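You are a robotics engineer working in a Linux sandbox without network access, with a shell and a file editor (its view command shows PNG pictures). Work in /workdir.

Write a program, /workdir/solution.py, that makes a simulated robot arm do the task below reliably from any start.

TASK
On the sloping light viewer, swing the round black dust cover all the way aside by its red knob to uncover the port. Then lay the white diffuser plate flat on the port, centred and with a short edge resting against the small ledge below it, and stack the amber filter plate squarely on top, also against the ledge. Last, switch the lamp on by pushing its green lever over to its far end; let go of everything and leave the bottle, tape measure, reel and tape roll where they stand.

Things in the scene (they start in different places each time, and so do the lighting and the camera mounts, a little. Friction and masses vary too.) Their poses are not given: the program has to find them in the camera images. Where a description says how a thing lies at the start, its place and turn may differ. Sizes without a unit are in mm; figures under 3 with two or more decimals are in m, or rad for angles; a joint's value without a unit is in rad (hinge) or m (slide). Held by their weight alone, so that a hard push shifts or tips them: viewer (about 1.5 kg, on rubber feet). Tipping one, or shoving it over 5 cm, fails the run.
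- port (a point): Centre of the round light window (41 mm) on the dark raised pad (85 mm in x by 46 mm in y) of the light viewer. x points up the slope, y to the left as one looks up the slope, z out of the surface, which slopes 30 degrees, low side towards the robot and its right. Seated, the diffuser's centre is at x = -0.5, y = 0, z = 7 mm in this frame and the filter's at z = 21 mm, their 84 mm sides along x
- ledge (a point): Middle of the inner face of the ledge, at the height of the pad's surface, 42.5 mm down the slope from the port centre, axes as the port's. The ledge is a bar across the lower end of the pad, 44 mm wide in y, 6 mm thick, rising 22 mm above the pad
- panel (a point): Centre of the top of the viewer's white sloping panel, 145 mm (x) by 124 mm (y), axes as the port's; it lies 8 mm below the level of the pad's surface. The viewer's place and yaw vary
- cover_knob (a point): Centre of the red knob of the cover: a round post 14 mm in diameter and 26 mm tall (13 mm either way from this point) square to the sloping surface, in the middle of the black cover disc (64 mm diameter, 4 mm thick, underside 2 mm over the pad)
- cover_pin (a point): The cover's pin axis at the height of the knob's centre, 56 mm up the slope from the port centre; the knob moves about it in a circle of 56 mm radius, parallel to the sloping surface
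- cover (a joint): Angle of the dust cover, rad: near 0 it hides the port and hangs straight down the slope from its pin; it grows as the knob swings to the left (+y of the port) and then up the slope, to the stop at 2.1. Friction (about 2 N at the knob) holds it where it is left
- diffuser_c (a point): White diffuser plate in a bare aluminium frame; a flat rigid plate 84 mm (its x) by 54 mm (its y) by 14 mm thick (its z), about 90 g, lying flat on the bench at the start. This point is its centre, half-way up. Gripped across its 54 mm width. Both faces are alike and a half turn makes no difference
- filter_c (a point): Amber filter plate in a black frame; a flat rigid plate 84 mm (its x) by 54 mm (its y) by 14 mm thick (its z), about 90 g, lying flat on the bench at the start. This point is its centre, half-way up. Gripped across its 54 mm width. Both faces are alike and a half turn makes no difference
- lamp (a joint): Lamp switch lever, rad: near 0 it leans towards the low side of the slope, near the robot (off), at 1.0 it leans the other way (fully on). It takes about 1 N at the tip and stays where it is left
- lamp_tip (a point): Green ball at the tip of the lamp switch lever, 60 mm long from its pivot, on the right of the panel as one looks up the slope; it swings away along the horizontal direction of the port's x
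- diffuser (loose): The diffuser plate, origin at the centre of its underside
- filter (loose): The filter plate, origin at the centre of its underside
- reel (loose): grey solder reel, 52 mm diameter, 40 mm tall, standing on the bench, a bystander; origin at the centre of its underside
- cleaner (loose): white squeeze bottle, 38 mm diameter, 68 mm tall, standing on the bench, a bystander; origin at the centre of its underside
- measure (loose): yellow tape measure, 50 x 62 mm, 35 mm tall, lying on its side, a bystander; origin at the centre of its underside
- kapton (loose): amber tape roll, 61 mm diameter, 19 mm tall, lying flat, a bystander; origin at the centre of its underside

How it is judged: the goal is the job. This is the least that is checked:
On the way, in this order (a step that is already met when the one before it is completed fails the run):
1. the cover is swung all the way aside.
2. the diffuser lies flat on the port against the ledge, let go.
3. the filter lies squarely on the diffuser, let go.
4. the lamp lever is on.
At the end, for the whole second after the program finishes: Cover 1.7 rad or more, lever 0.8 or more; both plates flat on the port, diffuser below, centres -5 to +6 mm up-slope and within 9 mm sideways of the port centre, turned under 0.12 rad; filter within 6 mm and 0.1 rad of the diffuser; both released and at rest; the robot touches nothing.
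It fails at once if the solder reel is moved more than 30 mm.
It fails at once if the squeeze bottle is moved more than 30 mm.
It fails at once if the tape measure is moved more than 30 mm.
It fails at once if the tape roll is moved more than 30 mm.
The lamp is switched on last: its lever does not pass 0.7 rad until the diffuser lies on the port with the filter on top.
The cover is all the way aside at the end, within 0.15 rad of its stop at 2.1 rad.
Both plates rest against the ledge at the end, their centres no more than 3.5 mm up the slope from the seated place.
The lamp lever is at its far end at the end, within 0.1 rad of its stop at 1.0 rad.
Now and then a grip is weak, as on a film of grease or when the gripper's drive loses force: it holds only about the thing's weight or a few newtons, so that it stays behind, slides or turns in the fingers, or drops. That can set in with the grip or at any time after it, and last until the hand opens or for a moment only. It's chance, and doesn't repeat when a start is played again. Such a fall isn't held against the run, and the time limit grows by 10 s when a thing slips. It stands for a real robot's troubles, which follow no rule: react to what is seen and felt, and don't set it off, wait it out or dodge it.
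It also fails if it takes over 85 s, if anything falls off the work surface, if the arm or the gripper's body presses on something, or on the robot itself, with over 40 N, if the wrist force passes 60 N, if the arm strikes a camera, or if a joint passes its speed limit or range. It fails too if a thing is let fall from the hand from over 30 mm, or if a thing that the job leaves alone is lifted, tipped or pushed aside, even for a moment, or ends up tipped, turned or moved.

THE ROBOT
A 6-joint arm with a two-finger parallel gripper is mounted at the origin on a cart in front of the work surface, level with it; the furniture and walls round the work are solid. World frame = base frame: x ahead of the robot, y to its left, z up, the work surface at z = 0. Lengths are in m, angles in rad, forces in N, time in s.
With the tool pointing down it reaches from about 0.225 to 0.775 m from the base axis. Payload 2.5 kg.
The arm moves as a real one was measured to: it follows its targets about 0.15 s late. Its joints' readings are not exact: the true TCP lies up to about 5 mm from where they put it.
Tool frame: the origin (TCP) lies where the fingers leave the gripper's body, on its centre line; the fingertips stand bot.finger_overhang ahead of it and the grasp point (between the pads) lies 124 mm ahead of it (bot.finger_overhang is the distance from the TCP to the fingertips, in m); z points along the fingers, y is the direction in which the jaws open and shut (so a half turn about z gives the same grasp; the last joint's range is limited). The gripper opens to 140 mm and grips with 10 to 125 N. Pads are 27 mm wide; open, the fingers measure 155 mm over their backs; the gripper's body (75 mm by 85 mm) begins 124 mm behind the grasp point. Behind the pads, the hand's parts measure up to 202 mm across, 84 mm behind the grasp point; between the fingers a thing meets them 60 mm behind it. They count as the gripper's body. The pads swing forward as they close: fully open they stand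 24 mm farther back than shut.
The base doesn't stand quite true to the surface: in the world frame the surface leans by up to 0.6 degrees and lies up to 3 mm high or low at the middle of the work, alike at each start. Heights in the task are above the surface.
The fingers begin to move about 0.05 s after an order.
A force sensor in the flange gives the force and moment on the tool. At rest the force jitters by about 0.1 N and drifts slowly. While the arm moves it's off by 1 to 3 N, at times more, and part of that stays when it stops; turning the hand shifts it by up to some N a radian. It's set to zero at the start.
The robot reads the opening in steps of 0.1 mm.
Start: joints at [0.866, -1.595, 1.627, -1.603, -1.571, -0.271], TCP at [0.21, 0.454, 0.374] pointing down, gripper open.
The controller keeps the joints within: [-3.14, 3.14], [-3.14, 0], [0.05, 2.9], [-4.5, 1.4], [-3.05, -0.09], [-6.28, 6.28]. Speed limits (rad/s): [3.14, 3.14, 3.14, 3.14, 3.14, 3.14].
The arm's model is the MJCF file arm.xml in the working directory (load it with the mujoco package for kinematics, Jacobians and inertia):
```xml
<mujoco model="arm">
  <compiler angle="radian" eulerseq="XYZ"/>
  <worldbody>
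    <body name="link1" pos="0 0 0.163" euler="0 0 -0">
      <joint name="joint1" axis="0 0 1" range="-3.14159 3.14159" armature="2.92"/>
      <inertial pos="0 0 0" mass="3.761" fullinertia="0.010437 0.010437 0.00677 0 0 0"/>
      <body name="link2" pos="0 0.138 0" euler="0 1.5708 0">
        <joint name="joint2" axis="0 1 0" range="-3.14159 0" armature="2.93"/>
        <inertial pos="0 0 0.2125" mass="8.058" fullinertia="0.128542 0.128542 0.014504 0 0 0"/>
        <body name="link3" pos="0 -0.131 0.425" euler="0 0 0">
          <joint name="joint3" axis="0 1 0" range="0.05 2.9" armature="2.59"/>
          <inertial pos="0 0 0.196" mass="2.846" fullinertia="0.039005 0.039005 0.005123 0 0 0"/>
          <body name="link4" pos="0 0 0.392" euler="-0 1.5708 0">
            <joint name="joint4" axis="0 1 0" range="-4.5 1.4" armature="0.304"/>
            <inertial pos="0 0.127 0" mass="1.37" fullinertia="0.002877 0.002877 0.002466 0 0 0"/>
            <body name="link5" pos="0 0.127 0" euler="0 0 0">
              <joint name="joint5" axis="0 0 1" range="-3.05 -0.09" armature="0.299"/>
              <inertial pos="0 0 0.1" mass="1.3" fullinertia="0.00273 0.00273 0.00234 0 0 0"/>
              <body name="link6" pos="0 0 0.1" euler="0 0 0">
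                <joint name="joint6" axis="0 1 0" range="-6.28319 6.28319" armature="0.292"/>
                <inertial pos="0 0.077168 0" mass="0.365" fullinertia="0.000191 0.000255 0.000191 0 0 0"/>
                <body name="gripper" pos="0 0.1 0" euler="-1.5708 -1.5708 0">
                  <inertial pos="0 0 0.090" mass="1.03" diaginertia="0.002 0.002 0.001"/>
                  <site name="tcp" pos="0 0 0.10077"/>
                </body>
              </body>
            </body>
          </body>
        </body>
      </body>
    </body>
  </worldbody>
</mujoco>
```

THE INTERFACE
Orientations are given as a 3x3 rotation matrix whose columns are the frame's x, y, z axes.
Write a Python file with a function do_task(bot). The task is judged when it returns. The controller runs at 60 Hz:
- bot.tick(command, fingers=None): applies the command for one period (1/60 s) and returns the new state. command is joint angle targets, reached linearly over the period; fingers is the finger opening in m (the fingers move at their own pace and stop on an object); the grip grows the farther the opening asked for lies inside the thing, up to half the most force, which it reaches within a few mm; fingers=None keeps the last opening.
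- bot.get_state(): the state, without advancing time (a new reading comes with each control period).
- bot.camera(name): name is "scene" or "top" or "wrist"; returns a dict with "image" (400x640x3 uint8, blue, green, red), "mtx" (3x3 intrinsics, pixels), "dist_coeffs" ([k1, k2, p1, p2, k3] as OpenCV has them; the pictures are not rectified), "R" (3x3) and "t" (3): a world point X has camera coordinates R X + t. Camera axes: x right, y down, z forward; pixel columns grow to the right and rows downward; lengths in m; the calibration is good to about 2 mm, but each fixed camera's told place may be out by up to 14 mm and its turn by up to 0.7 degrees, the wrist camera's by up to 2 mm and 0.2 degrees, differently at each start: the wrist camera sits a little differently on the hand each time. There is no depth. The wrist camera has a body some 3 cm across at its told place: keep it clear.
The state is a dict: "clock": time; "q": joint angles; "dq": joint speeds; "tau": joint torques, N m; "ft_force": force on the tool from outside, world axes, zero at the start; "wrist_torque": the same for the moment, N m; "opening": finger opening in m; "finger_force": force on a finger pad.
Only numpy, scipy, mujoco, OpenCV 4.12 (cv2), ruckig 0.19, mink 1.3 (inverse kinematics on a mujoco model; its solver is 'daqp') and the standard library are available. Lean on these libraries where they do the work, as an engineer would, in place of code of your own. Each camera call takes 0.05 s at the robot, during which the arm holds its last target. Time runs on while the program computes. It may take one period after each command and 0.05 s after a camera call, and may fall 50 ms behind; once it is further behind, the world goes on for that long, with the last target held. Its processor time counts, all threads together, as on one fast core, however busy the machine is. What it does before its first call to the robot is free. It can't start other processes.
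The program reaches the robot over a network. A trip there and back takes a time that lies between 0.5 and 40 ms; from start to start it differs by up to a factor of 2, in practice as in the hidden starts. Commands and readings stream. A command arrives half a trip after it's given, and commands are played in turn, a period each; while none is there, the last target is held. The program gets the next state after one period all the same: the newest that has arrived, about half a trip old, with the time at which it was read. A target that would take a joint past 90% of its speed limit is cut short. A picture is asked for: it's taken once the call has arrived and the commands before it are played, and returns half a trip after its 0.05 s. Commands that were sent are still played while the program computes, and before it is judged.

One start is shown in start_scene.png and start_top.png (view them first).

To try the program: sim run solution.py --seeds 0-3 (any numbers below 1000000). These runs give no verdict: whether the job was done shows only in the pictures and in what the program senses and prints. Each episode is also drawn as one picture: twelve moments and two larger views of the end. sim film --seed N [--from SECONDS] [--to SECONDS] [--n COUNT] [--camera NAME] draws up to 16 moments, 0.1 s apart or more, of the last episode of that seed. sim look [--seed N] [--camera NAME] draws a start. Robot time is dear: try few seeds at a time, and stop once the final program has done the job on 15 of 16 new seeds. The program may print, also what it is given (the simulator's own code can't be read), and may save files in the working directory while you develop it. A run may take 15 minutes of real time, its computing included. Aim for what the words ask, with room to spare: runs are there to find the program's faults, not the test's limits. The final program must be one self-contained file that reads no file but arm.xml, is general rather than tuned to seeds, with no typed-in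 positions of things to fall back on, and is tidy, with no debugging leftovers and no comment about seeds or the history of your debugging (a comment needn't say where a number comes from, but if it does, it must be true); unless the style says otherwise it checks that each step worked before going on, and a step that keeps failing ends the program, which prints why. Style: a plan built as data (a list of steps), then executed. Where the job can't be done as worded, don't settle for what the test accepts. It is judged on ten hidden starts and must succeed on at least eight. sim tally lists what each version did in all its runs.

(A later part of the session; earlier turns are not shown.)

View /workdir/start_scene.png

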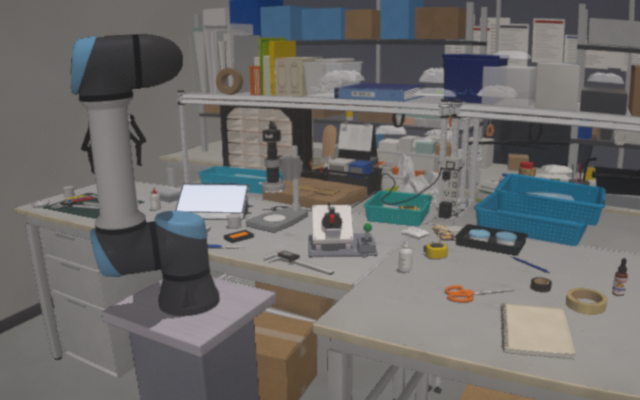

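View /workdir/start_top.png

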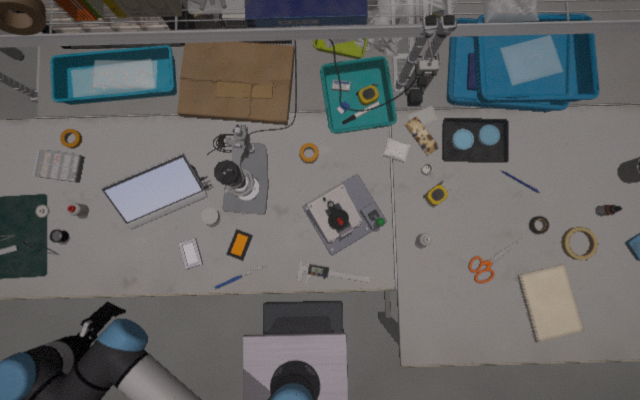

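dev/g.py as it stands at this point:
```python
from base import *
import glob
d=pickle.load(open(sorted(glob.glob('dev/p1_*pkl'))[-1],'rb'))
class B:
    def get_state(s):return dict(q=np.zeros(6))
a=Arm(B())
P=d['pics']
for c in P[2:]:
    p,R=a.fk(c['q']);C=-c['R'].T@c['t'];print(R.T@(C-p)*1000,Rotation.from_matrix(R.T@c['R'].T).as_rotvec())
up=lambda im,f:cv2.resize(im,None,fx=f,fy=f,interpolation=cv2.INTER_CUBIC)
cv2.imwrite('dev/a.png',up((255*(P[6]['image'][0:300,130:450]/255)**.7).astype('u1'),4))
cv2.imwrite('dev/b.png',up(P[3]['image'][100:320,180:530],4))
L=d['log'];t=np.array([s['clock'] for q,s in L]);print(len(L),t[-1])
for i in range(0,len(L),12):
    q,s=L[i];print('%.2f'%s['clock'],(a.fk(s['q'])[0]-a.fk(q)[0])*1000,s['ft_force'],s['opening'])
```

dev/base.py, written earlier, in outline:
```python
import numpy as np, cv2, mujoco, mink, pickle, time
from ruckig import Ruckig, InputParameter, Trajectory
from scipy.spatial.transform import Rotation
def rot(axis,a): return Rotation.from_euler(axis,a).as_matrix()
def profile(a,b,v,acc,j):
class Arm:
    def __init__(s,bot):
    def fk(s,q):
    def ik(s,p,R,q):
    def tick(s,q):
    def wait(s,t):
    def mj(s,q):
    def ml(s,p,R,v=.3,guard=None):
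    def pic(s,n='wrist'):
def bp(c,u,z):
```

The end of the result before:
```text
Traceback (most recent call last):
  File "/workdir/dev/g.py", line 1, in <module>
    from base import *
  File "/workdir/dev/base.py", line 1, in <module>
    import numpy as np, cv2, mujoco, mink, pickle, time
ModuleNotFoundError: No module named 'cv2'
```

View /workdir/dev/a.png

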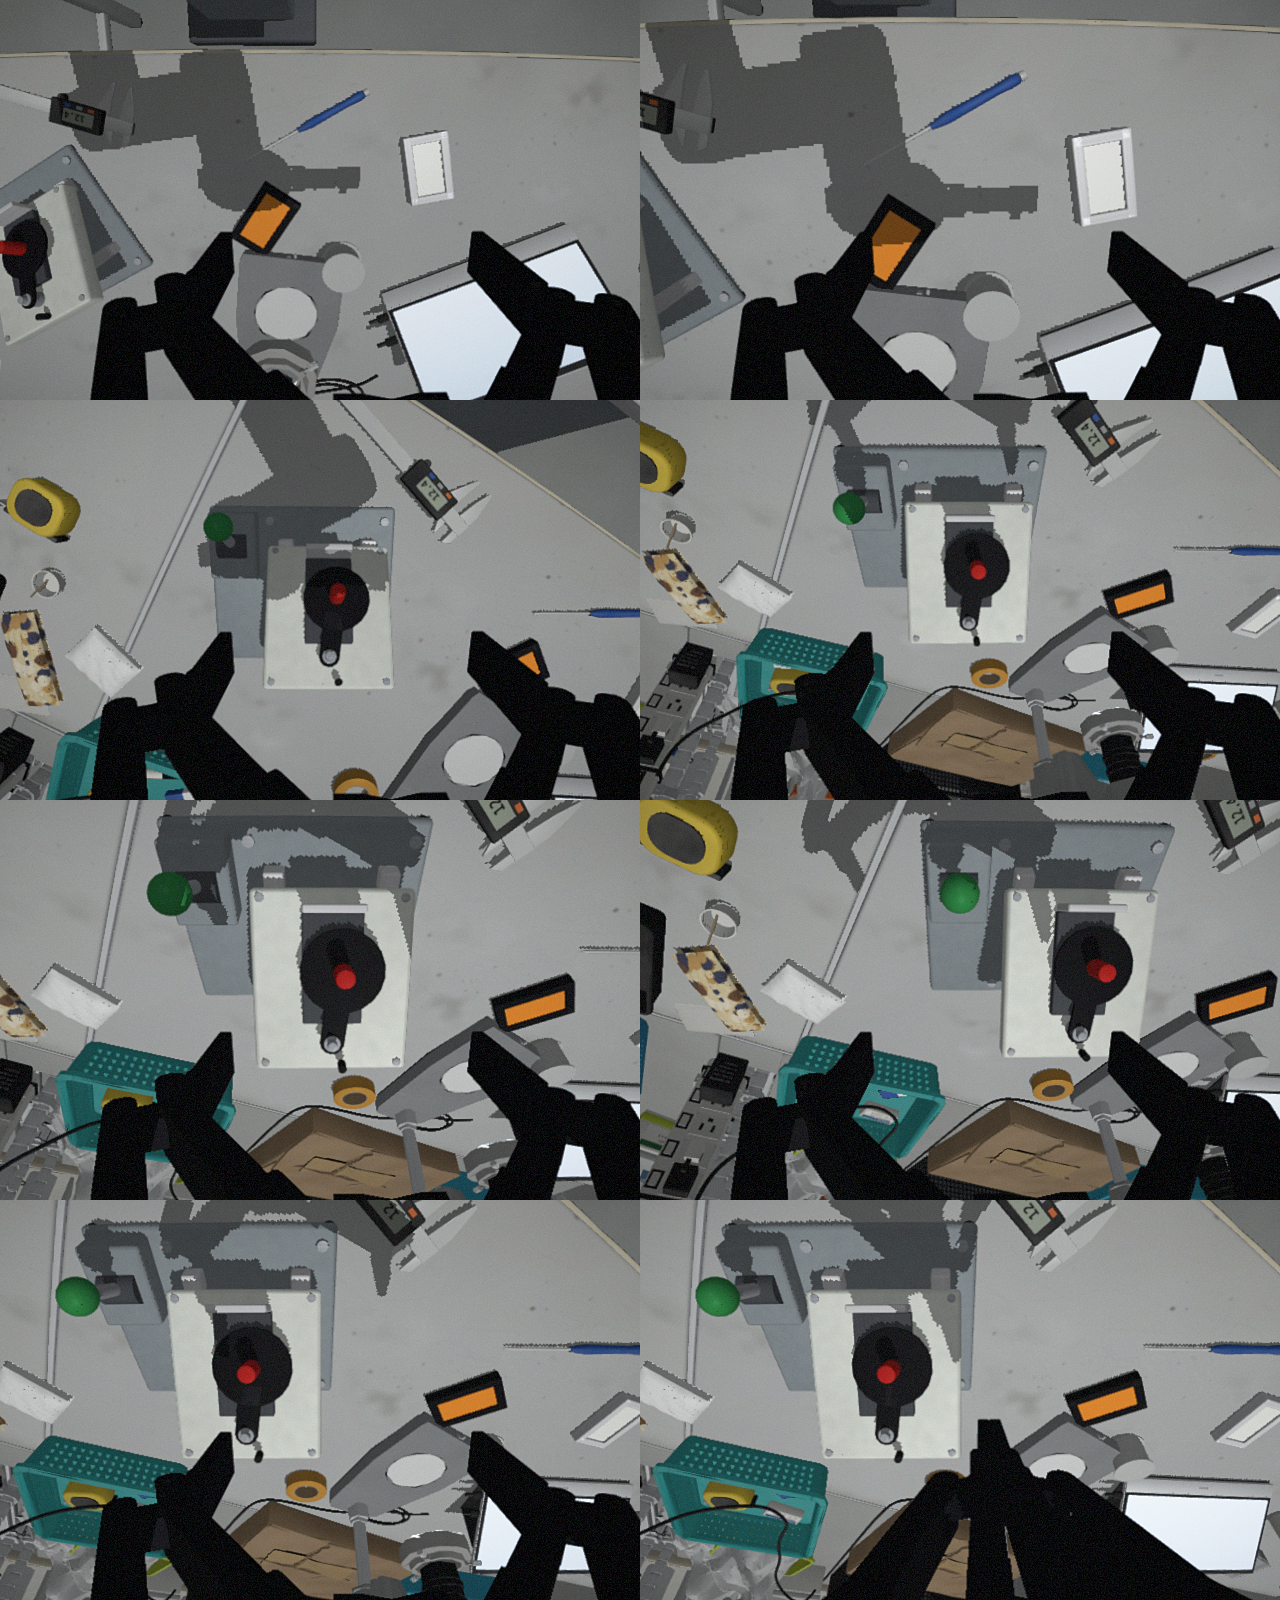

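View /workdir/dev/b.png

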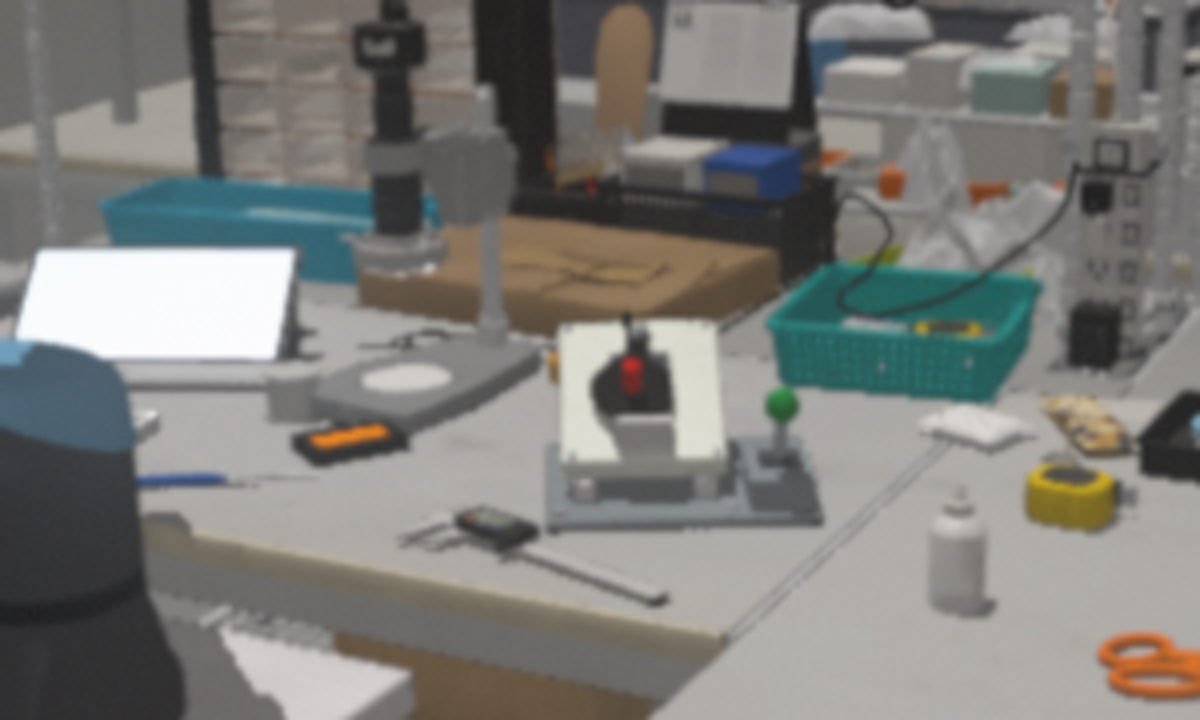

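```bash
cd /workdir; python dev/g.py
```

View /workdir/dev/a.png

View /workdir/dev/b.png

```text
[ 84.8893 -17.6805 -81.2319] [-0.1995 -0.2002  1.5619]
[ 84.8807 -17.6889 -81.2406] [-0.1995 -0.2002  1.5619]
[ 84.8933 -17.667  -81.2277] [-0.1995 -0.2002  1.562 ]
[ 84.8711 -17.6914 -81.2383] [-0.1994 -0.2002  1.562 ]
[ 84.8867 -17.6875 -81.2509] [-0.1995 -0.2003  1.562 ]
[ 84.8947 -17.6602 -81.2323] [-0.1995 -0.2003  1.562 ]
[ 84.8789 -17.7006 -81.2397] [-0.1995 -0.2003  1.5619]
[ 84.8866 -17.6742 -81.2236] [-0.1995 -0.2003  1.5619]
824 14.3083
0.14 [0.0029 0.0115 0.0249] [0.1766 0.1092 0.0225] 0.14003000000000002
0.34 [-3.1382  1.7512  0.1297] [-0.8001  0.0733  0.257 ] 0.14003000000000002
0.54 [-12.094    7.1979   0.5582] [-0.7285  0.1514 -1.6155] 0.14003000000000002
0.74 [-19.7009  13.2991   0.951 ] [-0.1535 -1.4833 -0.4183] 0.14003000000000002
0.94 [-20.3152  15.8751   1.0252] [ 4.3432 -4.9078 -1.3104] 0.14003000000000002
1.14 [-19.1316  17.2964   1.0363] [ 6.8996 -5.7098 -0.0571] 0.14003000000000002
1.34 [-17.7637  18.5201   1.0464] [ 5.4863 -9.7193 -2.1574] 0.14003000000000002
1.54 [-16.3161  19.6303   1.0447] [  3.954  -12.2685  -0.4263] 0.14003000000000002
1.74 [-14.7847  20.6311   1.0763] [  2.7428 -15.1587  -0.079 ] 0.14003000000000002
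1.94 [-13.1967  21.5179   1.0938] [  0.1078 -16.632   -0.6451] 0.14003000000000002
2.14 [-11.5548  22.2509   1.0902] [ -6.62   -14.4045  -0.056 ] 0.14003000000000002
2.34 [-8.3106 18.9154  0.9154] [ -7.4091 -12.7884  -0.5954] 0.14003000000000002
2.54 [-3.7651  9.6606  0.4401] [-11.4897 -12.0749   0.0893] 0.14003000000000002
2.74 [-0.5874  1.5955  0.071 ] [-10.0542 -10.1803  -1.3004] 0.14003000000000002
2.94 [-0.0401  0.1083 -0.001 ] [ -9.7271 -10.0888  -0.1615] 0.14003000000000002
3.21 [ 0.0007 -0.0118  0.0215] [ -9.9204 -10.1438  -0.4997] 0.14003000000000002
3.41 [-0.7079  0.0066  8.3779] [-10.887  -10.4706   0.601 ] 0.14003000000000002
3.61 [-2.339   0.061  28.8699] [-10.5743 -10.2353  -1.1284] 0.14003000000000002
3.81 [-2.3848  0.072  31.2378] [ -9.4653 -11.0136  -0.7623] 0.14003000000000002
4.01 [-0.9736  0.0116 11.7025] [-10.1576  -9.3596  -0.9977] 0.14003000000000002
4.21 [-0.1229 -0.0104  1.0271] [ -9.786  -10.2222  -0.1726] 0.14003000000000002
4.41 [-0.0065  0.0067  0.0739] [ -9.9098 -10.1926  -0.2958] 0.14003000000000002
4.67 [ 0.3253  1.2219 -0.881 ] [-10.0138 -10.2377  -0.5528] 0.14003000000000002
4.88 [  3.8475  14.6444 -10.8805] [-10.0354 -10.102   -1.2265] 0.14003000000000002
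5.08 [  8.4169  30.5839 -22.5721] [-10.0548 -10.7626  -2.2413] 0.14003000000000002
5.28 [  9.7735  33.7927 -24.8667] [-10.1655 -11.4613  -0.9397] 0.14003000000000002
5.47 [  6.8494  22.8056 -16.7479] [-10.5386 -10.9132   0.3942] 0.14003000000000002
5.67 [ 1.9235  6.0194 -4.3488] [ -9.4953 -11.1755   0.8446] 0.14003000000000002
5.88 [-1.6378  4.2959  0.1334] [-9.9382 -9.9917 -0.0735] 0.14003000000000002
6.08 [-10.2347  21.9024   2.5875] [-10.7369  -8.2614   0.0647] 0.14003000000000002
6.28 [-17.2754  37.5923   4.4738] [-11.7937 -10.6336   0.1048] 0.14003000000000002
6.47 [-18.148   39.9223   4.7736] [-10.4708 -12.0605   0.2508] 0.14003000000000002
6.67 [-13.2592  29.2242   3.5041] [ -8.3116 -14.2411   0.359 ] 0.14003000000000002
6.88 [-4.2396  9.2308  0.9909] [ -7.529  -14.6083   0.9011] 0.14003000000000002
7.08 [-0.3873  0.7543 -0.0003] [ -8.3563 -14.1371  -0.1852] 0.14003000000000002
7.28 [-0.0269  0.04   -0.0078] [ -8.154  -13.5944  -0.4884] 0.14003000000000002
7.54 [1.978  1.1117 0.284 ] [ -7.8091 -13.1186  -0.2858] 0.14003000000000002
7.74 [17.795   9.912   2.4639] [ -6.9357 -12.5386  -0.3995] 0.14003000000000002
7.94 [28.9255 15.9694  3.995 ] [ -7.942  -13.3742  -0.8572] 0.14003000000000002
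8.14 [16.935   9.4863  2.1396] [ -9.0627 -14.4895  -3.5626] 0.14003000000000002
8.34 [2.4216 1.2748 0.239 ] [ -7.7516 -14.3347  -3.1034] 0.14003000000000002
8.54 [0.1501 0.0397 0.031 ] [ -6.4495 -13.2701  -4.2412] 0.14003000000000002
8.80 [-0.0617 -0.0379  0.1054] [ -6.5168 -13.4025  -4.2407] 0.14003000000000002
9.00 [-5.9919 -3.4713  9.2263] [ -7.5779 -14.4688  -2.8991] 0.14003000000000002
9.20 [-14.2927  -8.4387  22.0261] [ -6.951  -14.9154  -3.9242] 0.14003000000000002
9.40 [-9.2715 -5.5477 14.1199] [ -7.9749 -13.7628  -3.6716] 0.14003000000000002
9.60 [-1.3177 -0.7132  1.8235] [ -6.276  -13.9863  -3.544 ] 0.14003000000000002
9.80 [-0.102  -0.0367  0.1062] [ -7.0009 -14.0696  -4.0744] 0.14003000000000002
10.07 [-0.1127  0.2733 -0.0547] [ -7.0483 -14.4634  -3.6025] 0.14003000000000002
10.27 [-5.0532 12.0062 -2.5108] [ -7.7851 -13.2835  -4.787 ] 0.14003000000000002
10.47 [-11.3219  27.1279  -5.4134] [ -5.9421 -11.6099  -4.674 ] 0.14003000000000002
10.67 [-7.8439 18.8604 -3.7038] [ -5.3111 -14.7819  -2.5022] 0.14003000000000002
10.87 [-1.3131  3.031  -0.6756] [ -7.353  -14.0718  -3.9625] 0.14003000000000002
11.07 [-0.0957  0.1954 -0.0735] [ -6.6502 -13.008   -4.8673] 0.14003000000000002
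11.33 [ 0.0056 -0.0336 -0.0155] [ -7.1016 -13.1907  -4.9691] 0.14003000000000002
11.53 [ 4.8095 -8.5903 -0.082 ] [ -6.6872 -14.1378  -4.5906] 0.14003000000000002
11.73 [ 15.4814 -27.7293   0.0001] [ -4.6977 -16.1041  -3.7546] 0.14003000000000002
11.93 [ 20.6146 -36.6222   0.4314] [ -4.2141 -15.2848  -4.0592] 0.14003000000000002
12.13 [ 13.4844 -23.7088   0.5713] [ -6.8098 -13.1992  -5.116 ] 0.14003000000000002
12.33 [ 3.189  -5.4895  0.2651] [ -6.9614 -12.1381  -3.3155] 0.14003000000000002
12.53 [ 0.2635 -0.4171  0.0893] [ -6.2261 -12.9563  -4.1418] 0.14003000000000002
12.73 [ 0.0169 -0.016   0.0009] [ -6.3672 -13.4572  -4.3472] 0.14003000000000002
12.99 [-0.0006 -0.0044 -0.0103] [ -5.827  -13.5224  -4.2593] 0.111488
13.19 [0.0061 0.0037 0.0043] [ -5.8629 -13.3888  -4.4442] 0.061372
13.39 [-0.0095  0.003  -0.0165] [ -5.8776 -13.4961  -4.1275] 0.01139
13.59 [ 0.0014 -0.0003  0.0027] [ -6.1115 -13.4494  -4.2972] 0.0
13.79 [-0.001   0.0024 -0.0021] [ -6.2568 -13.5003  -4.3584] 0.0
13.99 [0.0062 0.0037 0.0128] [ -6.0562 -13.6053  -4.1241] 0.0
14.19 [ 0.0051 -0.008   0.0092] [ -6.1201 -13.6178  -4.1786] 0.0
```

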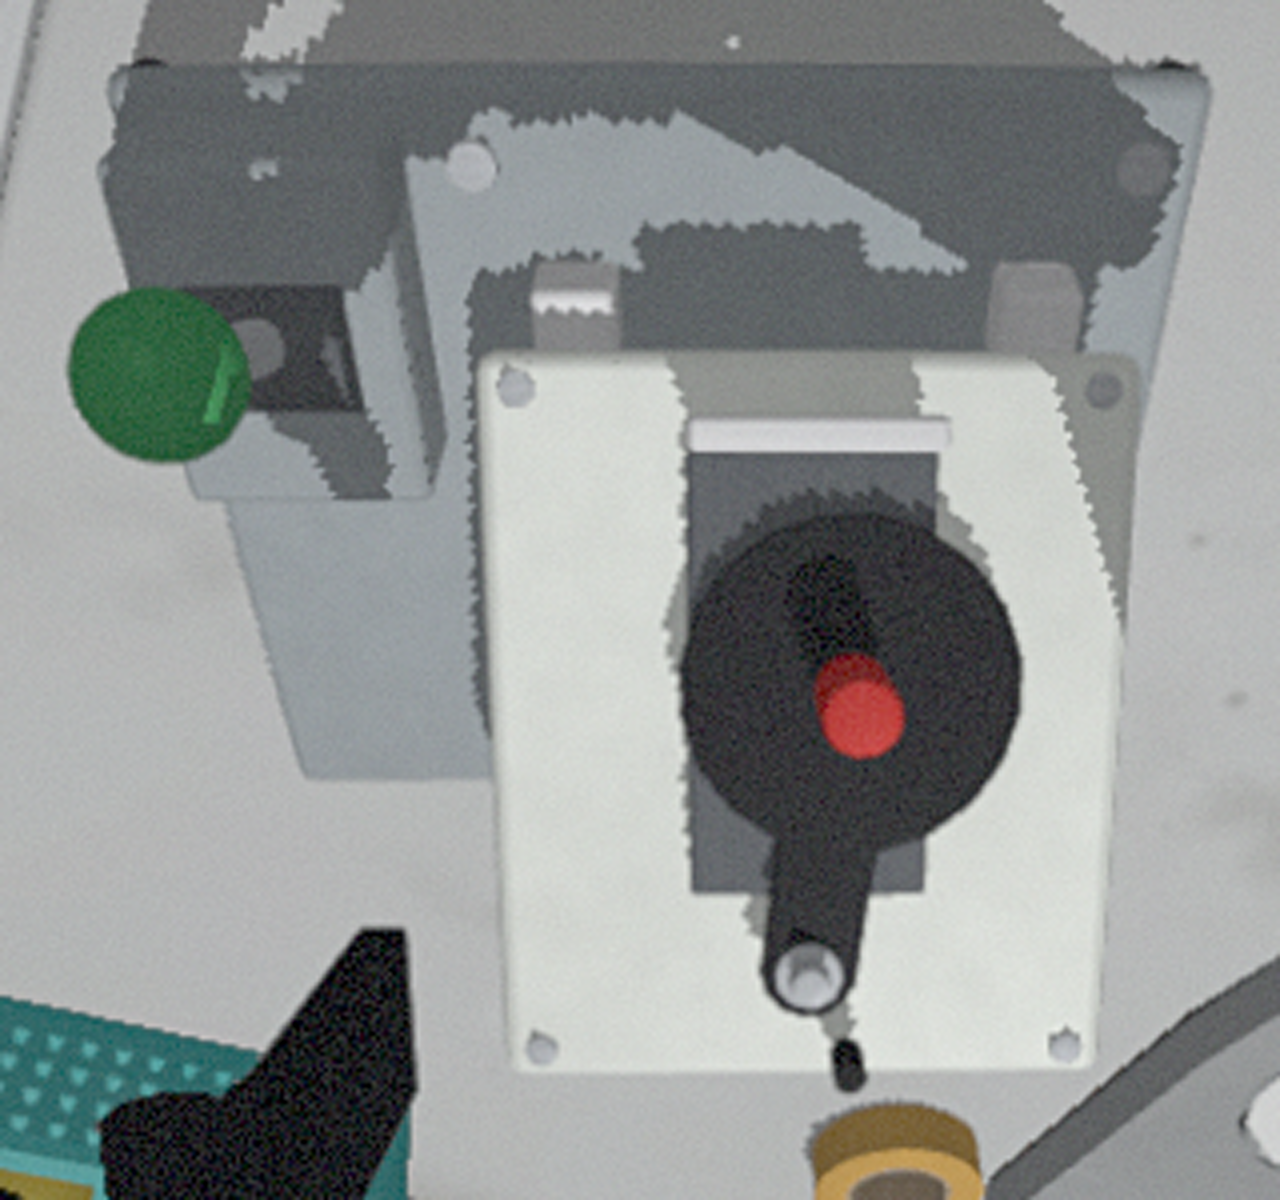

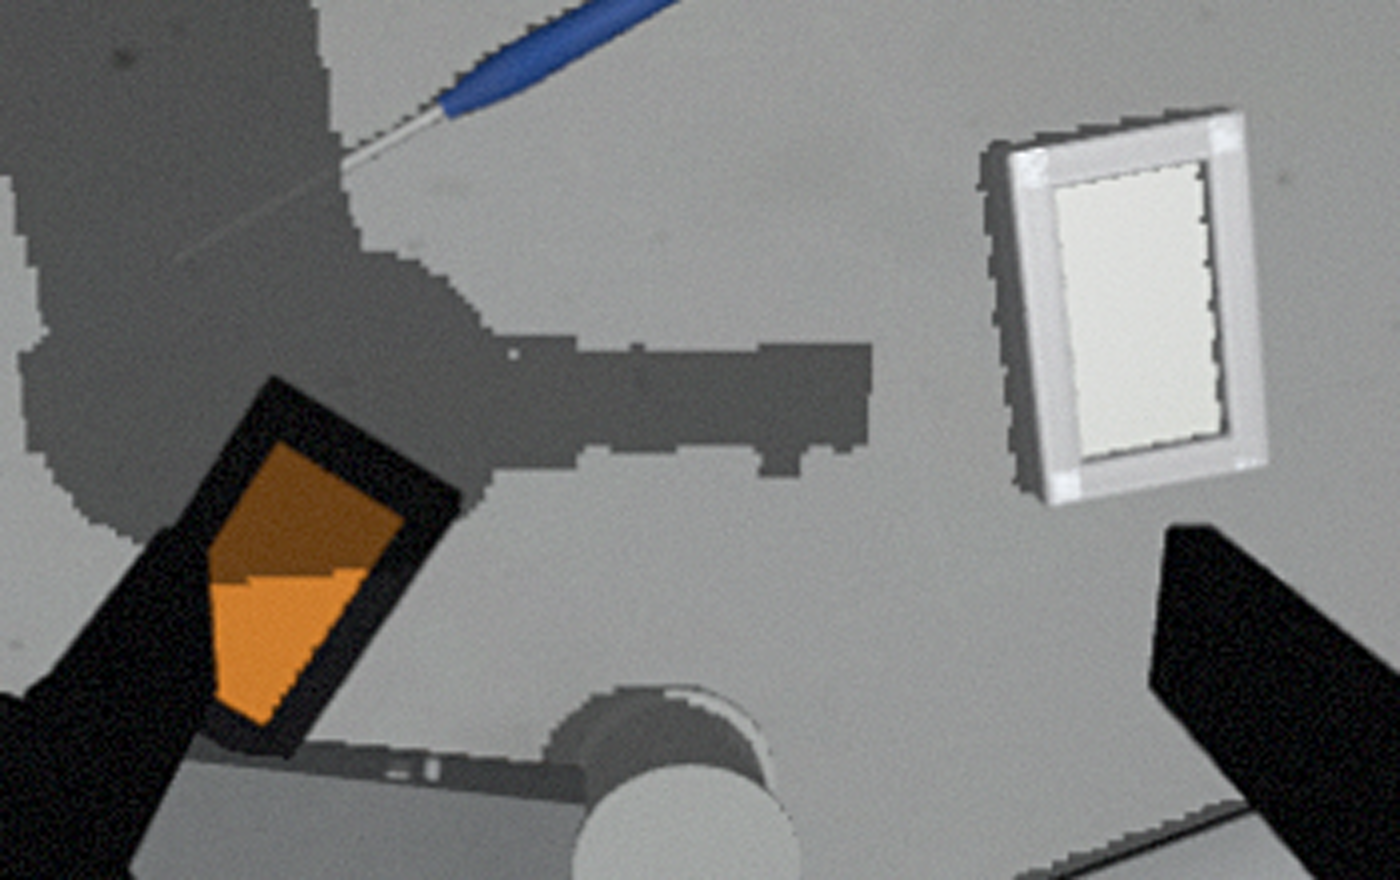

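```bash
cd /workdir; cat > dev/g.py <<'E'
from base import *
import glob
from scipy.optimize import least_squares
from scipy.ndimage import map_coordinates
d=pickle.load(open(sorted(glob.glob('dev/p1_*pkl'))[-1],'rb'));P=d['pics'][4:9]
def proj(c,X): return cv2.projectPoints(np.asarray(X,float).reshape(-1,3),cv2.Rodrigues(c['R'])[0],c['t'],c['mtx'],c['dist_coeffs'])[0][:,0]
def ray(c,u):
    n=cv2.undistortPoints(np.array([[u]],float),c['mtx'],c['dist_coeffs'])[0,0];v=c['R'].T@np.r_[n,1]
    return -c['R'].T@c['t'],v/np.linalg.norm(v)
def tri(rs):
    A=0;B=0
    for o,v in rs:
        Q=np.eye(3)-np.outer(v,v);A=A+Q;B=B+Q@o
    return np.linalg.solve(A,B)
K=[];G=[]
for c in P:
    h=cv2.cvtColor(c['image'],cv2.COLOR_BGR2HSV).astype(int);h[215:]=0
    r=((h[...,0]<6)|(h[...,0]>172))&(h[...,1]>150)&(h[...,2]>40);g=(abs(h[...,0]-68)<12)&(h[...,1]>110)&(h[...,2]>30)
    for m,L in((r,K),(g,G)):
        n,l,s,ce=cv2.connectedComponentsWithStats(m.astype('u1'));i=1+s[1:,4].argmax();L.append(ray(c,ce[i]));print(s[i],np.median(h[l==i],0))
k,b=tri(K),tri(G);print(k,b)
def rect(a,b_,z,n=20):
    C=np.array([[a,b_,z],[-a,b_,z],[-a,-b_,z],[a,-b_,z]]);X=[];T=[]
    for i in range(4):
        for u in np.linspace(.08,.92,n):X.append(C[i]+u*(C[(i+1)%4]-C[i]));T.append((C[(i+1)%4]-C[i])/np.linalg.norm(C[(i+1)%4]-C[i]))
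    return np.array(X),np.array(T)
X,T=rect(.0725,.062,0)
def pose(x):return x[:3],rot('z',x[3])@rot('y',-np.pi/6+x[4])@rot('x',x[5])
x=np.r_[k+rot('z',.51)@rot('y',-np.pi/6)@[.008,0,-.027],.51,0,0,1,1]
def W(x,X):
    p,R=pose(x);return p+(X*[x[6],x[7],1])@R.T
for w in(10,5,3,2):
    obs=[]
    for c in P:
        u=proj(c,W(x,X));t=proj(c,W(x,X+T*1e-3))-u;t/=np.linalg.norm(t,axis=1)[:,None];n=t[:,::-1]*[1,-1]
        s=np.arange(-w,w+.01,.1);g=cv2.GaussianBlur(c['image'].astype('f4').mean(2),(0,0),.7)
        pr=lambda o:map_coordinates(g,(u[:,None]+n[:,None]*(s+o)[None,:,None])[...,::-1].transpose(2,0,1),order=3)
        gr=abs(pr(.5)-pr(-.5));obs.append((u+n*s[gr.argmax(1)][:,None],n))
    f=lambda x:np.concatenate([((proj(c,W(x,X))-o)*n).sum(1) for c,(o,n) in zip(P,obs)])
    r=least_squares(f,x,loss='cauchy',f_scale=.4);x=r.x;print(x,np.median(abs(r.fun)))
print(np.median(r.fun.reshape(5,4,20),2))
p,R=pose(x);print('knob',R.T@(k-p),'ball',R.T@(b-p),rot('z',x[3]).T@(b-p))
ims=[]
for c,z in((P[2],.008),(P[3],.008),(P[4],.008),(P[2],.030),(P[3],.030),(P[4],.030)):
    xs,ys=np.meshgrid(np.arange(100,-100,-1/3),np.arange(80,-80,-1/3),indexing='ij')
    u=proj(c,p+np.c_[xs.ravel()/1e3,ys.ravel()/1e3,np.full(xs.size,z)]@R.T).reshape(*xs.shape,2).astype('f4')
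    im=(255*(cv2.remap(c['image'],u[...,0],u[...,1],cv2.INTER_CUBIC)/255)**.7).astype('u1');im[::30,::3]=(0,255,255);im[::3,::30]=(0,255,255);im[300]=255;im[:,240]=255;ims.append(im)
cv2.imwrite('dev/a.png',np.vstack([np.hstack(ims[:3]),np.hstack(ims[3:])]))
E
python dev/g.py
```

View /workdir/dev/a.png

```text
[329 183  18  22 295] [  1. 205.  90.]
[204 113  29  29 651] [ 68. 165.  62.]
[330 160  17  20 267] [  1. 200. 153.]
[193  93  32  32 773] [ 68. 164.  67.]
[333 163  23  27 464] [  1. 201. 159.]
[ 148   72   45   43 1513] [ 68. 164.  65.]
[447 159  30  24 507] [  1. 203.  99.]
[ 300   73   39   40 1238] [ 68. 162. 106.]
[236 160  25  24 433] [  1. 203. 150.]
[  56   77   44   39 1322] [ 68. 163. 100.]
[ 0.4867 -0.1457  0.0973] [ 0.4867 -0.2689  0.09  ]
[ 0.5115 -0.1406  0.0792  0.5078  0.0563  0.005   1.004   0.9892] 0.6995061777749465
[ 0.5126 -0.1402  0.0771  0.5073  0.0265 -0.0217  1.004   0.9851] 0.4428826997720371
[ 0.5126 -0.1403  0.0771  0.5075  0.0268 -0.0214  1.004   0.9847] 0.42855061137980827
[ 0.5126 -0.1403  0.0772  0.5082  0.0273 -0.0213  1.0038  0.9841] 0.4136858699856495
[[-0.6361 -0.0166  1.0326  0.0866]
 [-0.4688  0.1082  0.5006 -0.3895]
 [ 1.0683 -0.0712 -0.455   0.0864]
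 [ 0.211   0.4247 -0.0674 -0.9033]
 [ 0.3478 -0.1948  0.0462  0.5616]]
knob [-0.0127  0.0072  0.0299] ball [-0.0688 -0.1009  0.0497] [-0.0852 -0.0998  0.0128]
```

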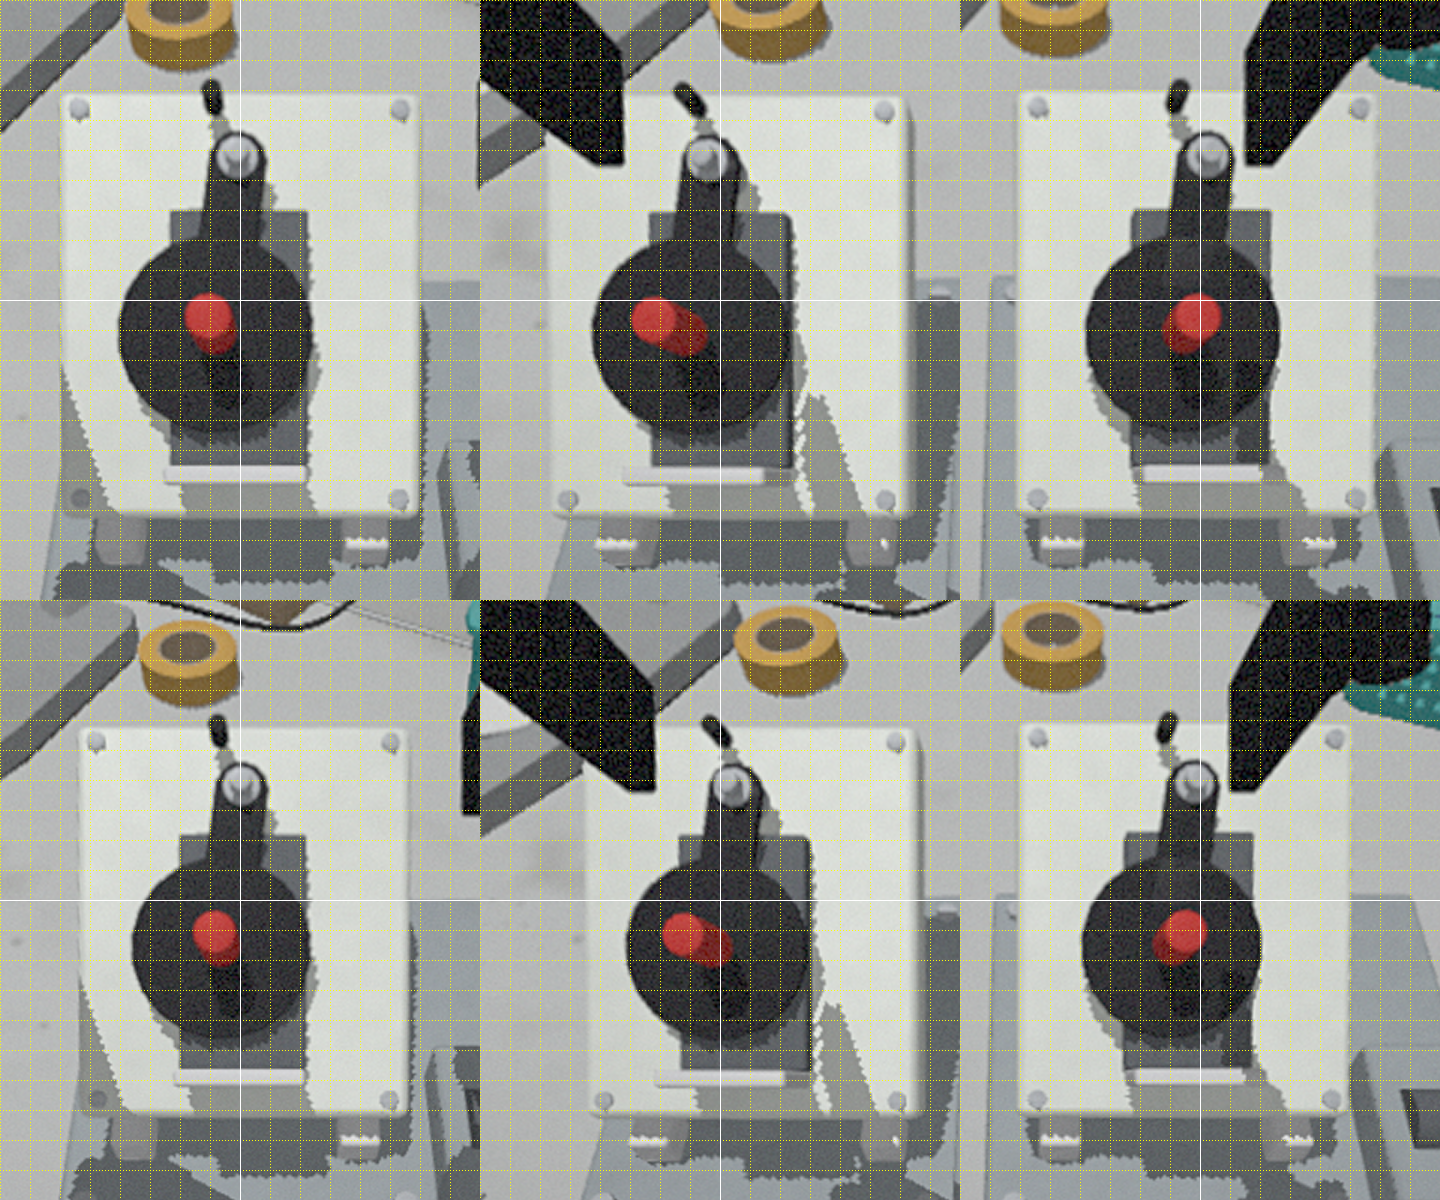

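```bash
cd /workdir; cat > dev/core.py <<'E'
from collections import deque
from dataclasses import dataclass
from typing import Callable

import cv2
import mink
import mujoco
import numpy as np
from ruckig import InputParameter, Ruckig, Trajectory
from scipy.optimize import least_squares
from scipy.spatial.transform import Rotation

DT = 1 / 60
X, Y, Z = np.eye(3)


class StepFailed(Exception):
    """A step did not do what it should; the message says why."""


# ---------------------------------------------------------------- frames (4x4 matrices)

def frame(x=0.0, y=0.0, z=0.0, yaw=0.0, pitch=0.0, roll=0.0):
    T = np.eye(4)
    T[:3, :3] = Rotation.from_euler("ZYX", [yaw, pitch, roll]).as_matrix()
    T[:3, 3] = x, y, z
    return T


def coords(T):
    """The inverse of frame(): x, y, z, yaw, pitch, roll."""
    return np.r_[T[:3, 3], Rotation.from_matrix(T[:3, :3]).as_euler("ZYX")]


def apply(T, points):
    return np.asarray(points) @ T[:3, :3].T + T[:3, 3]


def relative(A, B):
    """Frame B as seen from frame A."""
    return np.linalg.inv(A) @ B


def shifted(T, offset):
    return frame(*offset) @ T


def unit(v):
    return v / np.linalg.norm(v, axis=-1, keepdims=True)


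# ---------------------------------------------------------------- the arm

def ramp(length, speed, accel):
    """Jerk-limited progress from 0 to 1 along a path of this length, one value a period."""
    length = max(length, 1e-6)
    order = InputParameter(1)
    order.current_position, order.target_position = [0.0], [length]
    order.max_velocity, order.max_acceleration, order.max_jerk = [speed], [accel], [10 * accel]
    path = Trajectory(1)
    Ruckig(1).calculate(order, path)
    times = np.minimum(np.arange(1, path.duration / DT + 1) * DT, path.duration)
    return np.array([path.at_time(t)[0][0] for t in times]) / length


def setback(opening):
    """How far the fingertips stand behind their shut position: each swings on a 0.1 m link."""
    return 0.1 - np.sqrt(0.1 ** 2 - (opening / 2 - 0.005) ** 2)


class Arm:
    """Moves the hand frame: origin at the shut fingertips, z towards the wrist, y along the
    jaws, and the wrist camera on its -x side."""

    TURN_RADIUS = 0.2   # a turn of 1 rad is timed like this much travel

    def __init__(self, bot):
        self.bot = bot
        self.kinematics = mink.Configuration(mujoco.MjModel.from_xml_path("arm.xml"))
        self.reach = mink.FrameTask("tcp", "site", position_cost=1.0, orientation_cost=1.0)
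        self.limits = [mink.ConfigurationLimit(self.kinematics.model)]
        self.tcp_in_hand = frame(z=bot.finger_overhang) @ np.diag([-1.0, 1.0, -1.0, 1.0])
        self.state = bot.get_state()
        self.q = np.array(self.state["q"])
        self.target = self.hand
        self.fingers = None
        self.forces = deque([self.state["ft_force"]], maxlen=8)

    @property
    def hand(self):
        self.kinematics.update(self.state["q"])
        tcp = self.kinematics.get_transform_frame_to_world("tcp", "site").as_matrix()
        return tcp @ np.linalg.inv(self.tcp_in_hand)

    @property
    def opening(self):
        return self.state["opening"]

    def force(self, periods=8):
        return np.mean(list(self.forces)[-periods:], axis=0)

    def solve(self, hand):
        self.kinematics.update(self.q)
        self.reach.set_target(mink.SE3.from_matrix(hand @ self.tcp_in_hand))
        for _ in range(6):
            step = mink.solve_ik(self.kinematics, [self.reach], 1.0, "daqp", 1e-6, limits=self.limits)
            self.kinematics.integrate_inplace(step, 1.0)
            if np.abs(step).max() < 2e-3:
                return self.kinematics.q
        raise StepFailed("the hand cannot reach that far")

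    def tick(self, hand=None):
        if hand is not None:
            self.q, self.target = self.solve(hand), hand
        self.state = self.bot.tick(self.q, self.fingers)
        self.forces.append(self.state["ft_force"])

    def wait(self, seconds):
        for _ in range(round(seconds / DT)):
            self.tick()

    def settle(self):
        """Wait for the joints to catch up with their targets."""
        for _ in range(40):
            self.tick()
            if np.abs(self.state["q"] - self.q).max() < 3e-4:
                return

    def path(self, goals, speed=0.4, accel=1.2, blend=0.2):
        """Straight lines through the goals; each starts `blend` s before the last one ends."""
        start = last = self.target
        legs, end = [], 0
        for goal in goals:
            shift = goal[:3, 3] - last[:3, 3]
            turn = Rotation.from_matrix(goal[:3, :3] @ last[:3, :3].T).as_rotvec()
            length = max(np.linalg.norm(shift), self.TURN_RADIUS * np.linalg.norm(turn))
            progress = ramp(length, speed, accel)
            begin = max(end - min(round(blend / DT), len(progress) - 1), 0)
            legs.append((begin, progress, shift, turn))
            last, end = goal, begin + len(progress)
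        for k in range(end):
            T = start.copy()
            for begin, progress, shift, turn in legs:
                if k >= begin:
                    u = progress[min(k - begin, len(progress) - 1)]
                    T[:3, 3] += u * shift
                    T[:3, :3] = Rotation.from_rotvec(u * turn).as_matrix() @ T[:3, :3]
            yield T

    def move(self, *goals, **pace):
        for hand in self.path(goals, **pace):
            self.tick(hand)

    def probe(self, direction, distance, force, speed=0.008):
        """Creep along `direction` until something pushes back with `force`; stop there."""
        self.settle()
        self.wait(0.1)
        rest = self.force()
        goal = shifted(self.target, direction * distance)
        for hand in [*self.path([goal], speed, 0.3), *[goal] * 12]:
            self.tick(hand)
            if (rest - self.force(2)) @ direction > force:
                ahead = (hand[:3, 3] - self.hand[:3, 3]) @ direction
                self.tick(shifted(hand, -direction * ahead))
                return True
        return False

    def set_fingers(self, opening):
        """Order an opening and wait until the fingers stand still."""
        self.fingers = opening
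        self.wait(0.15)
        for _ in range(20):
            before = self.opening
            self.wait(0.05)
            if abs(self.opening - before) < 3e-4:
                return

    def look(self, camera="wrist"):
        self.settle()
        return View(self.bot.camera(camera), *((self.hand, self.opening) if camera == "wrist" else ()))


# ---------------------------------------------------------------- pictures

class View:
    """One picture with its calibration and, for the wrist camera, the fingers that block it."""

    def __init__(self, shot, hand=None, opening=None):
        self.image = shot["image"]
        self.K, self.distortion = np.asarray(shot["mtx"]), np.asarray(shot["dist_coeffs"])
        self.R, self.t = np.asarray(shot["R"]), np.asarray(shot["t"])
        self.eye = -self.R.T @ self.t
        self.hand, self.opening = hand, opening
        self.grey = cv2.GaussianBlur(cv2.cvtColor(self.image, cv2.COLOR_BGR2GRAY).astype(np.float32),
                                     (0, 0), 0.7)
        self.hsv = cv2.cvtColor(cv2.GaussianBlur(self.image, (0, 0), 0.7), cv2.COLOR_BGR2HSV)

    def project(self, points):
        p = points @ self.R.T + self.t
        x, y = np.moveaxis(np.clip(p[..., :2] / np.maximum(p[..., 2:], 1e-3), -1.3, 1.3), -1, 0)
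        k1, k2, p1, p2, k3 = self.distortion
        r2 = x * x + y * y
        gain = 1 + r2 * (k1 + r2 * (k2 + r2 * k3))
        u = x * gain + 2 * p1 * x * y + p2 * (r2 + 2 * x * x)
        v = y * gain + 2 * p2 * x * y + p1 * (r2 + 2 * y * y)
        return np.stack([u, v], -1) * np.diag(self.K)[:2] + self.K[:2, 2]

    def ray(self, pixel):
        xy = cv2.undistortPoints(np.array([[pixel]], float), self.K, self.distortion)[0, 0]
        return unit(self.R.T @ np.r_[xy, 1.0])

    def on_plane(self, pixel, plane):
        """Where a pixel's ray meets the xy plane of a frame."""
        ray, normal = self.ray(pixel), plane[:3, 2]
        return self.eye + ray * ((plane[:3, 3] - self.eye) @ normal) / (ray @ normal)

    def sample(self, picture, pixels):
        return cv2.remap(picture, pixels.astype(np.float32), None, cv2.INTER_LINEAR)

    def sees(self, points):
        """Which points lie inside the picture and not behind a finger."""
        pixels = self.project(points)
        seen = np.all((pixels > 4) & (pixels < np.array(self.grey.shape[::-1]) - 5), axis=-1)
        if self.hand is not None:
            to_hand = np.linalg.inv(self.hand)
            eye, p = apply(to_hand, self.eye), apply(to_hand, points)
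            for side in (-0.017, 0.017):
                along = np.minimum((side - eye[0]) / np.maximum(p[..., :1] - eye[0], 1e-6), 1.0)
                x, y, z = np.moveaxis(eye + along * (p - eye), -1, 0)
                seen &= ~((x > -0.018) & (z > setback(self.opening) - 0.003)
                          & (np.abs(y) > self.opening / 2 - 0.003))
        return seen

    def colour_mask(self, colour):
        hue, spread, saturation = colour
        off = (self.hsv[..., 0].astype(int) - hue + 90) % 180 - 90
        return (np.abs(off) <= spread) & (self.hsv[..., 1] >= saturation) & (self.hsv[..., 2] >= 30)

    def blobs(self, colour, plane, smallest, largest):
        """Pixel centres of the patches of a colour whose diameter, on the plane, is in range."""
        _, _, stats, centres = cv2.connectedComponentsWithStats(self.colour_mask(colour).astype(np.uint8))
        found = []
        for area, centre in zip(stats[1:, cv2.CC_STAT_AREA], centres[1:]):
            if area >= 5:
                depth = (self.R @ self.on_plane(centre, plane) + self.t)[2]
                if smallest < 2 * np.sqrt(area / np.pi) * depth / self.K[0, 0] < largest:
                    found.append(centre)
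        return found


def triangulate(views, pixels):
    across = [np.eye(3) - np.outer(v.ray(p), v.ray(p)) for v, p in zip(views, pixels)]
    return np.linalg.solve(sum(across), sum(A @ v.eye for A, v in zip(across, views)))


# An outline is an array with one row per sample of an edge: its point (3), the direction
# across the edge (3), and whether the picture gets brighter (+1), darker (-1) or either (0) that way.

def edge(start, end, across, contrast=0):
    count = max(round(np.linalg.norm(np.subtract(end, start)) / 0.003), 2)
    return np.c_[np.linspace(start, end, count), np.tile([*across, contrast], (count, 1))]


def rectangle(half_x, half_y, z, contrast=0, x=0.0):
    a, b = half_x - 0.004, half_y - 0.004
    return np.vstack([edge((x + s * half_x, -b, z), (x + s * half_x, b, z), s * X, contrast) for s in (-1, 1)]
                     + [edge((x - a, s * half_y, z), (x + a, s * half_y, z), s * Y, contrast) for s in (-1, 1)])


def circle(centre, radius, contrast=0):
    angles = np.linspace(0, 2 * np.pi, round(2 * np.pi * radius / 0.003), endpoint=False)
    outward = np.c_[np.cos(angles), np.sin(angles), 0 * angles]
    return np.c_[centre + radius * outward, outward, np.full(len(angles), contrast)]


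def find_edges(view, outline, T, reach):
    """Search `reach` m either way across each visible sample of an outline posed at T.
    Returns the samples' points, the edge pixels found, their normals, and which are clear edges."""
    outline = outline[view.sees(apply(T, outline[:, :3]))]
    if not len(outline):
        return np.zeros((0, 3)), np.zeros((0, 2)), np.zeros((0, 2)), np.zeros(0, bool)
    points, across, contrast = outline[:, :3], outline[:, 3:6], outline[:, 6:]
    pixels = view.project(apply(T, points))
    outward = view.project(apply(T, points + 0.001 * across)) - pixels
    along = unit(view.project(apply(T, points + 0.001 * np.cross(Z, across))) - pixels)
    normal = along[:, ::-1] * [1, -1]
    normal *= np.sign(np.sum(normal * outward, axis=1, keepdims=True))
    width = max(reach * view.K[0, 0] / np.linalg.norm(T[:3, 3] - view.eye), 1.5)
    steps = np.arange(-round(4 * width) - 3, round(4 * width) + 4) / 4
    line = pixels[:, None] + steps[:, None] * normal[:, None]
    profile = np.mean([view.sample(view.grey, line + k * along[:, None]) for k in (-1.5, 0, 1.5)], axis=0)
    slope, steps = profile[:, 6:] - profile[:, :-6], steps[3:-3]
    slope = np.where(contrast == 0, np.abs(slope), contrast * slope)
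    peak = np.zeros(slope.shape, bool)
    peak[:, 1:-1] = (slope[:, 1:-1] >= slope[:, :-2]) & (slope[:, 1:-1] > slope[:, 2:]) & (slope[:, 1:-1] > 2.5)
    merit = peak * np.sqrt(np.clip(slope, 0, 40)) * np.exp(-0.5 * (steps / width) ** 2)
    return points, pixels + steps[merit.argmax(axis=1), None] * normal, normal, peak.any(axis=1)


def fit_outline(views, outline_for, base, guess, spread, reaches):
    """Fit the pose base @ frame(*c) of an outline to the edges in the views.
    `spread` says how far each coordinate c may plausibly be from `guess` (0 fixes it).
    Returns the pose and the share of the visible outline that lies on an edge."""
    guess, spread = np.asarray(guess, float), np.asarray(spread, float)
    free = np.diag(spread)[:, spread > 0]
    change = np.zeros(free.shape[1])

    def pose(change):
        return base @ frame(*(guess + free @ change))

    def misses(change):
        T = pose(change)
        return np.concatenate([np.sum((view.project(apply(T, points[clear])) - pixels[clear]) * normal[clear], axis=1)
                               for view, (points, pixels, normal, clear) in zip(views, edges)])

    for reach in reaches:
        T = pose(change)
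        edges = [find_edges(view, outline_for(view, T), T, reach) for view in views]
        scale = 250 * reach
        change = least_squares(lambda c: np.r_[misses(c), 0.5 * c], change, loss="cauchy",
                               f_scale=scale, max_nfev=6, ftol=1e-3).x
    samples = sum(len(points) for points, *_ in edges)
    return pose(change), np.sum(np.abs(misses(change)) < 1.0) / max(samples, 30)
E
cat > dev/g.py <<'E'
from core import *
import glob,pickle
np.set_printoptions(precision=4,suppress=True,linewidth=150)
d=pickle.load(open(sorted(glob.glob('dev/p1_*pkl'))[-1],'rb'));P=d['pics']
# plate cross sections
v=View(P[3])
T=frame(*v.on_plane((180+1138/4,100+308/4),frame(z=.014)),yaw=.12)
o=rectangle(.042,.027,0)
T,s=fit_outline([View(P[2]),v],lambda v,T:o,np.eye(4),coords(T),[.01,.01,.01,.2,0,0],[.005,.003,.002,.002]);print(coords(T),s)
xs,ys=np.meshgrid(np.arange(50,-50,-1/8),np.arange(50,-50,-1/8),indexing='ij')
im=v.sample(v.image,v.project(apply(T,np.stack([xs,ys,0*xs],-1)/1e3)));im[::40,::4]=(0,0,255);im[::4,::40]=(0,0,255)
cv2.imwrite('dev/a.png',im)
# finger outline
class B:
    finger_overhang=.1431
    def get_state(s):return dict(q=P[3]['q'],ft_force=0)
a=Arm(B());H=a.hand
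for u in [(229,232),(217,232),(231,272),(182,274),(208,317),(150,278),(100,302),(470,232),(480,232),(465,269),(545,286),(618,297)]:
    print(u,apply(np.linalg.inv(H),v.on_plane(u,H@frame(x=-.0135,pitch=np.pi/2))))
E
python dev/g.py
```

View /workdir/dev/a.png

```text
[0.422  0.3152 0.0067 0.1889 0.     0.    ] 0.9375
(229, 232) [-0.0135 -0.0698  0.0292]
(217, 232) [-0.0135 -0.0767  0.0293]
(231, 272) [-0.0135 -0.0566  0.0799]
(182, 274) [-0.0135 -0.0775  0.0821]
(208, 317) [-0.0135 -0.0565  0.1146]
(150, 278) [-0.0135 -0.0898  0.0861]
(100, 302) [-0.0135 -0.1001  0.1058]
(470, 232) [-0.0135  0.0682  0.0296]
(480, 232) [-0.0135  0.0741  0.0297]
(465, 269) [-0.0135  0.0469  0.0774]
(545, 286) [-0.0135  0.0738  0.0938]
(618, 297) [-0.0135  0.0975  0.1036]
```

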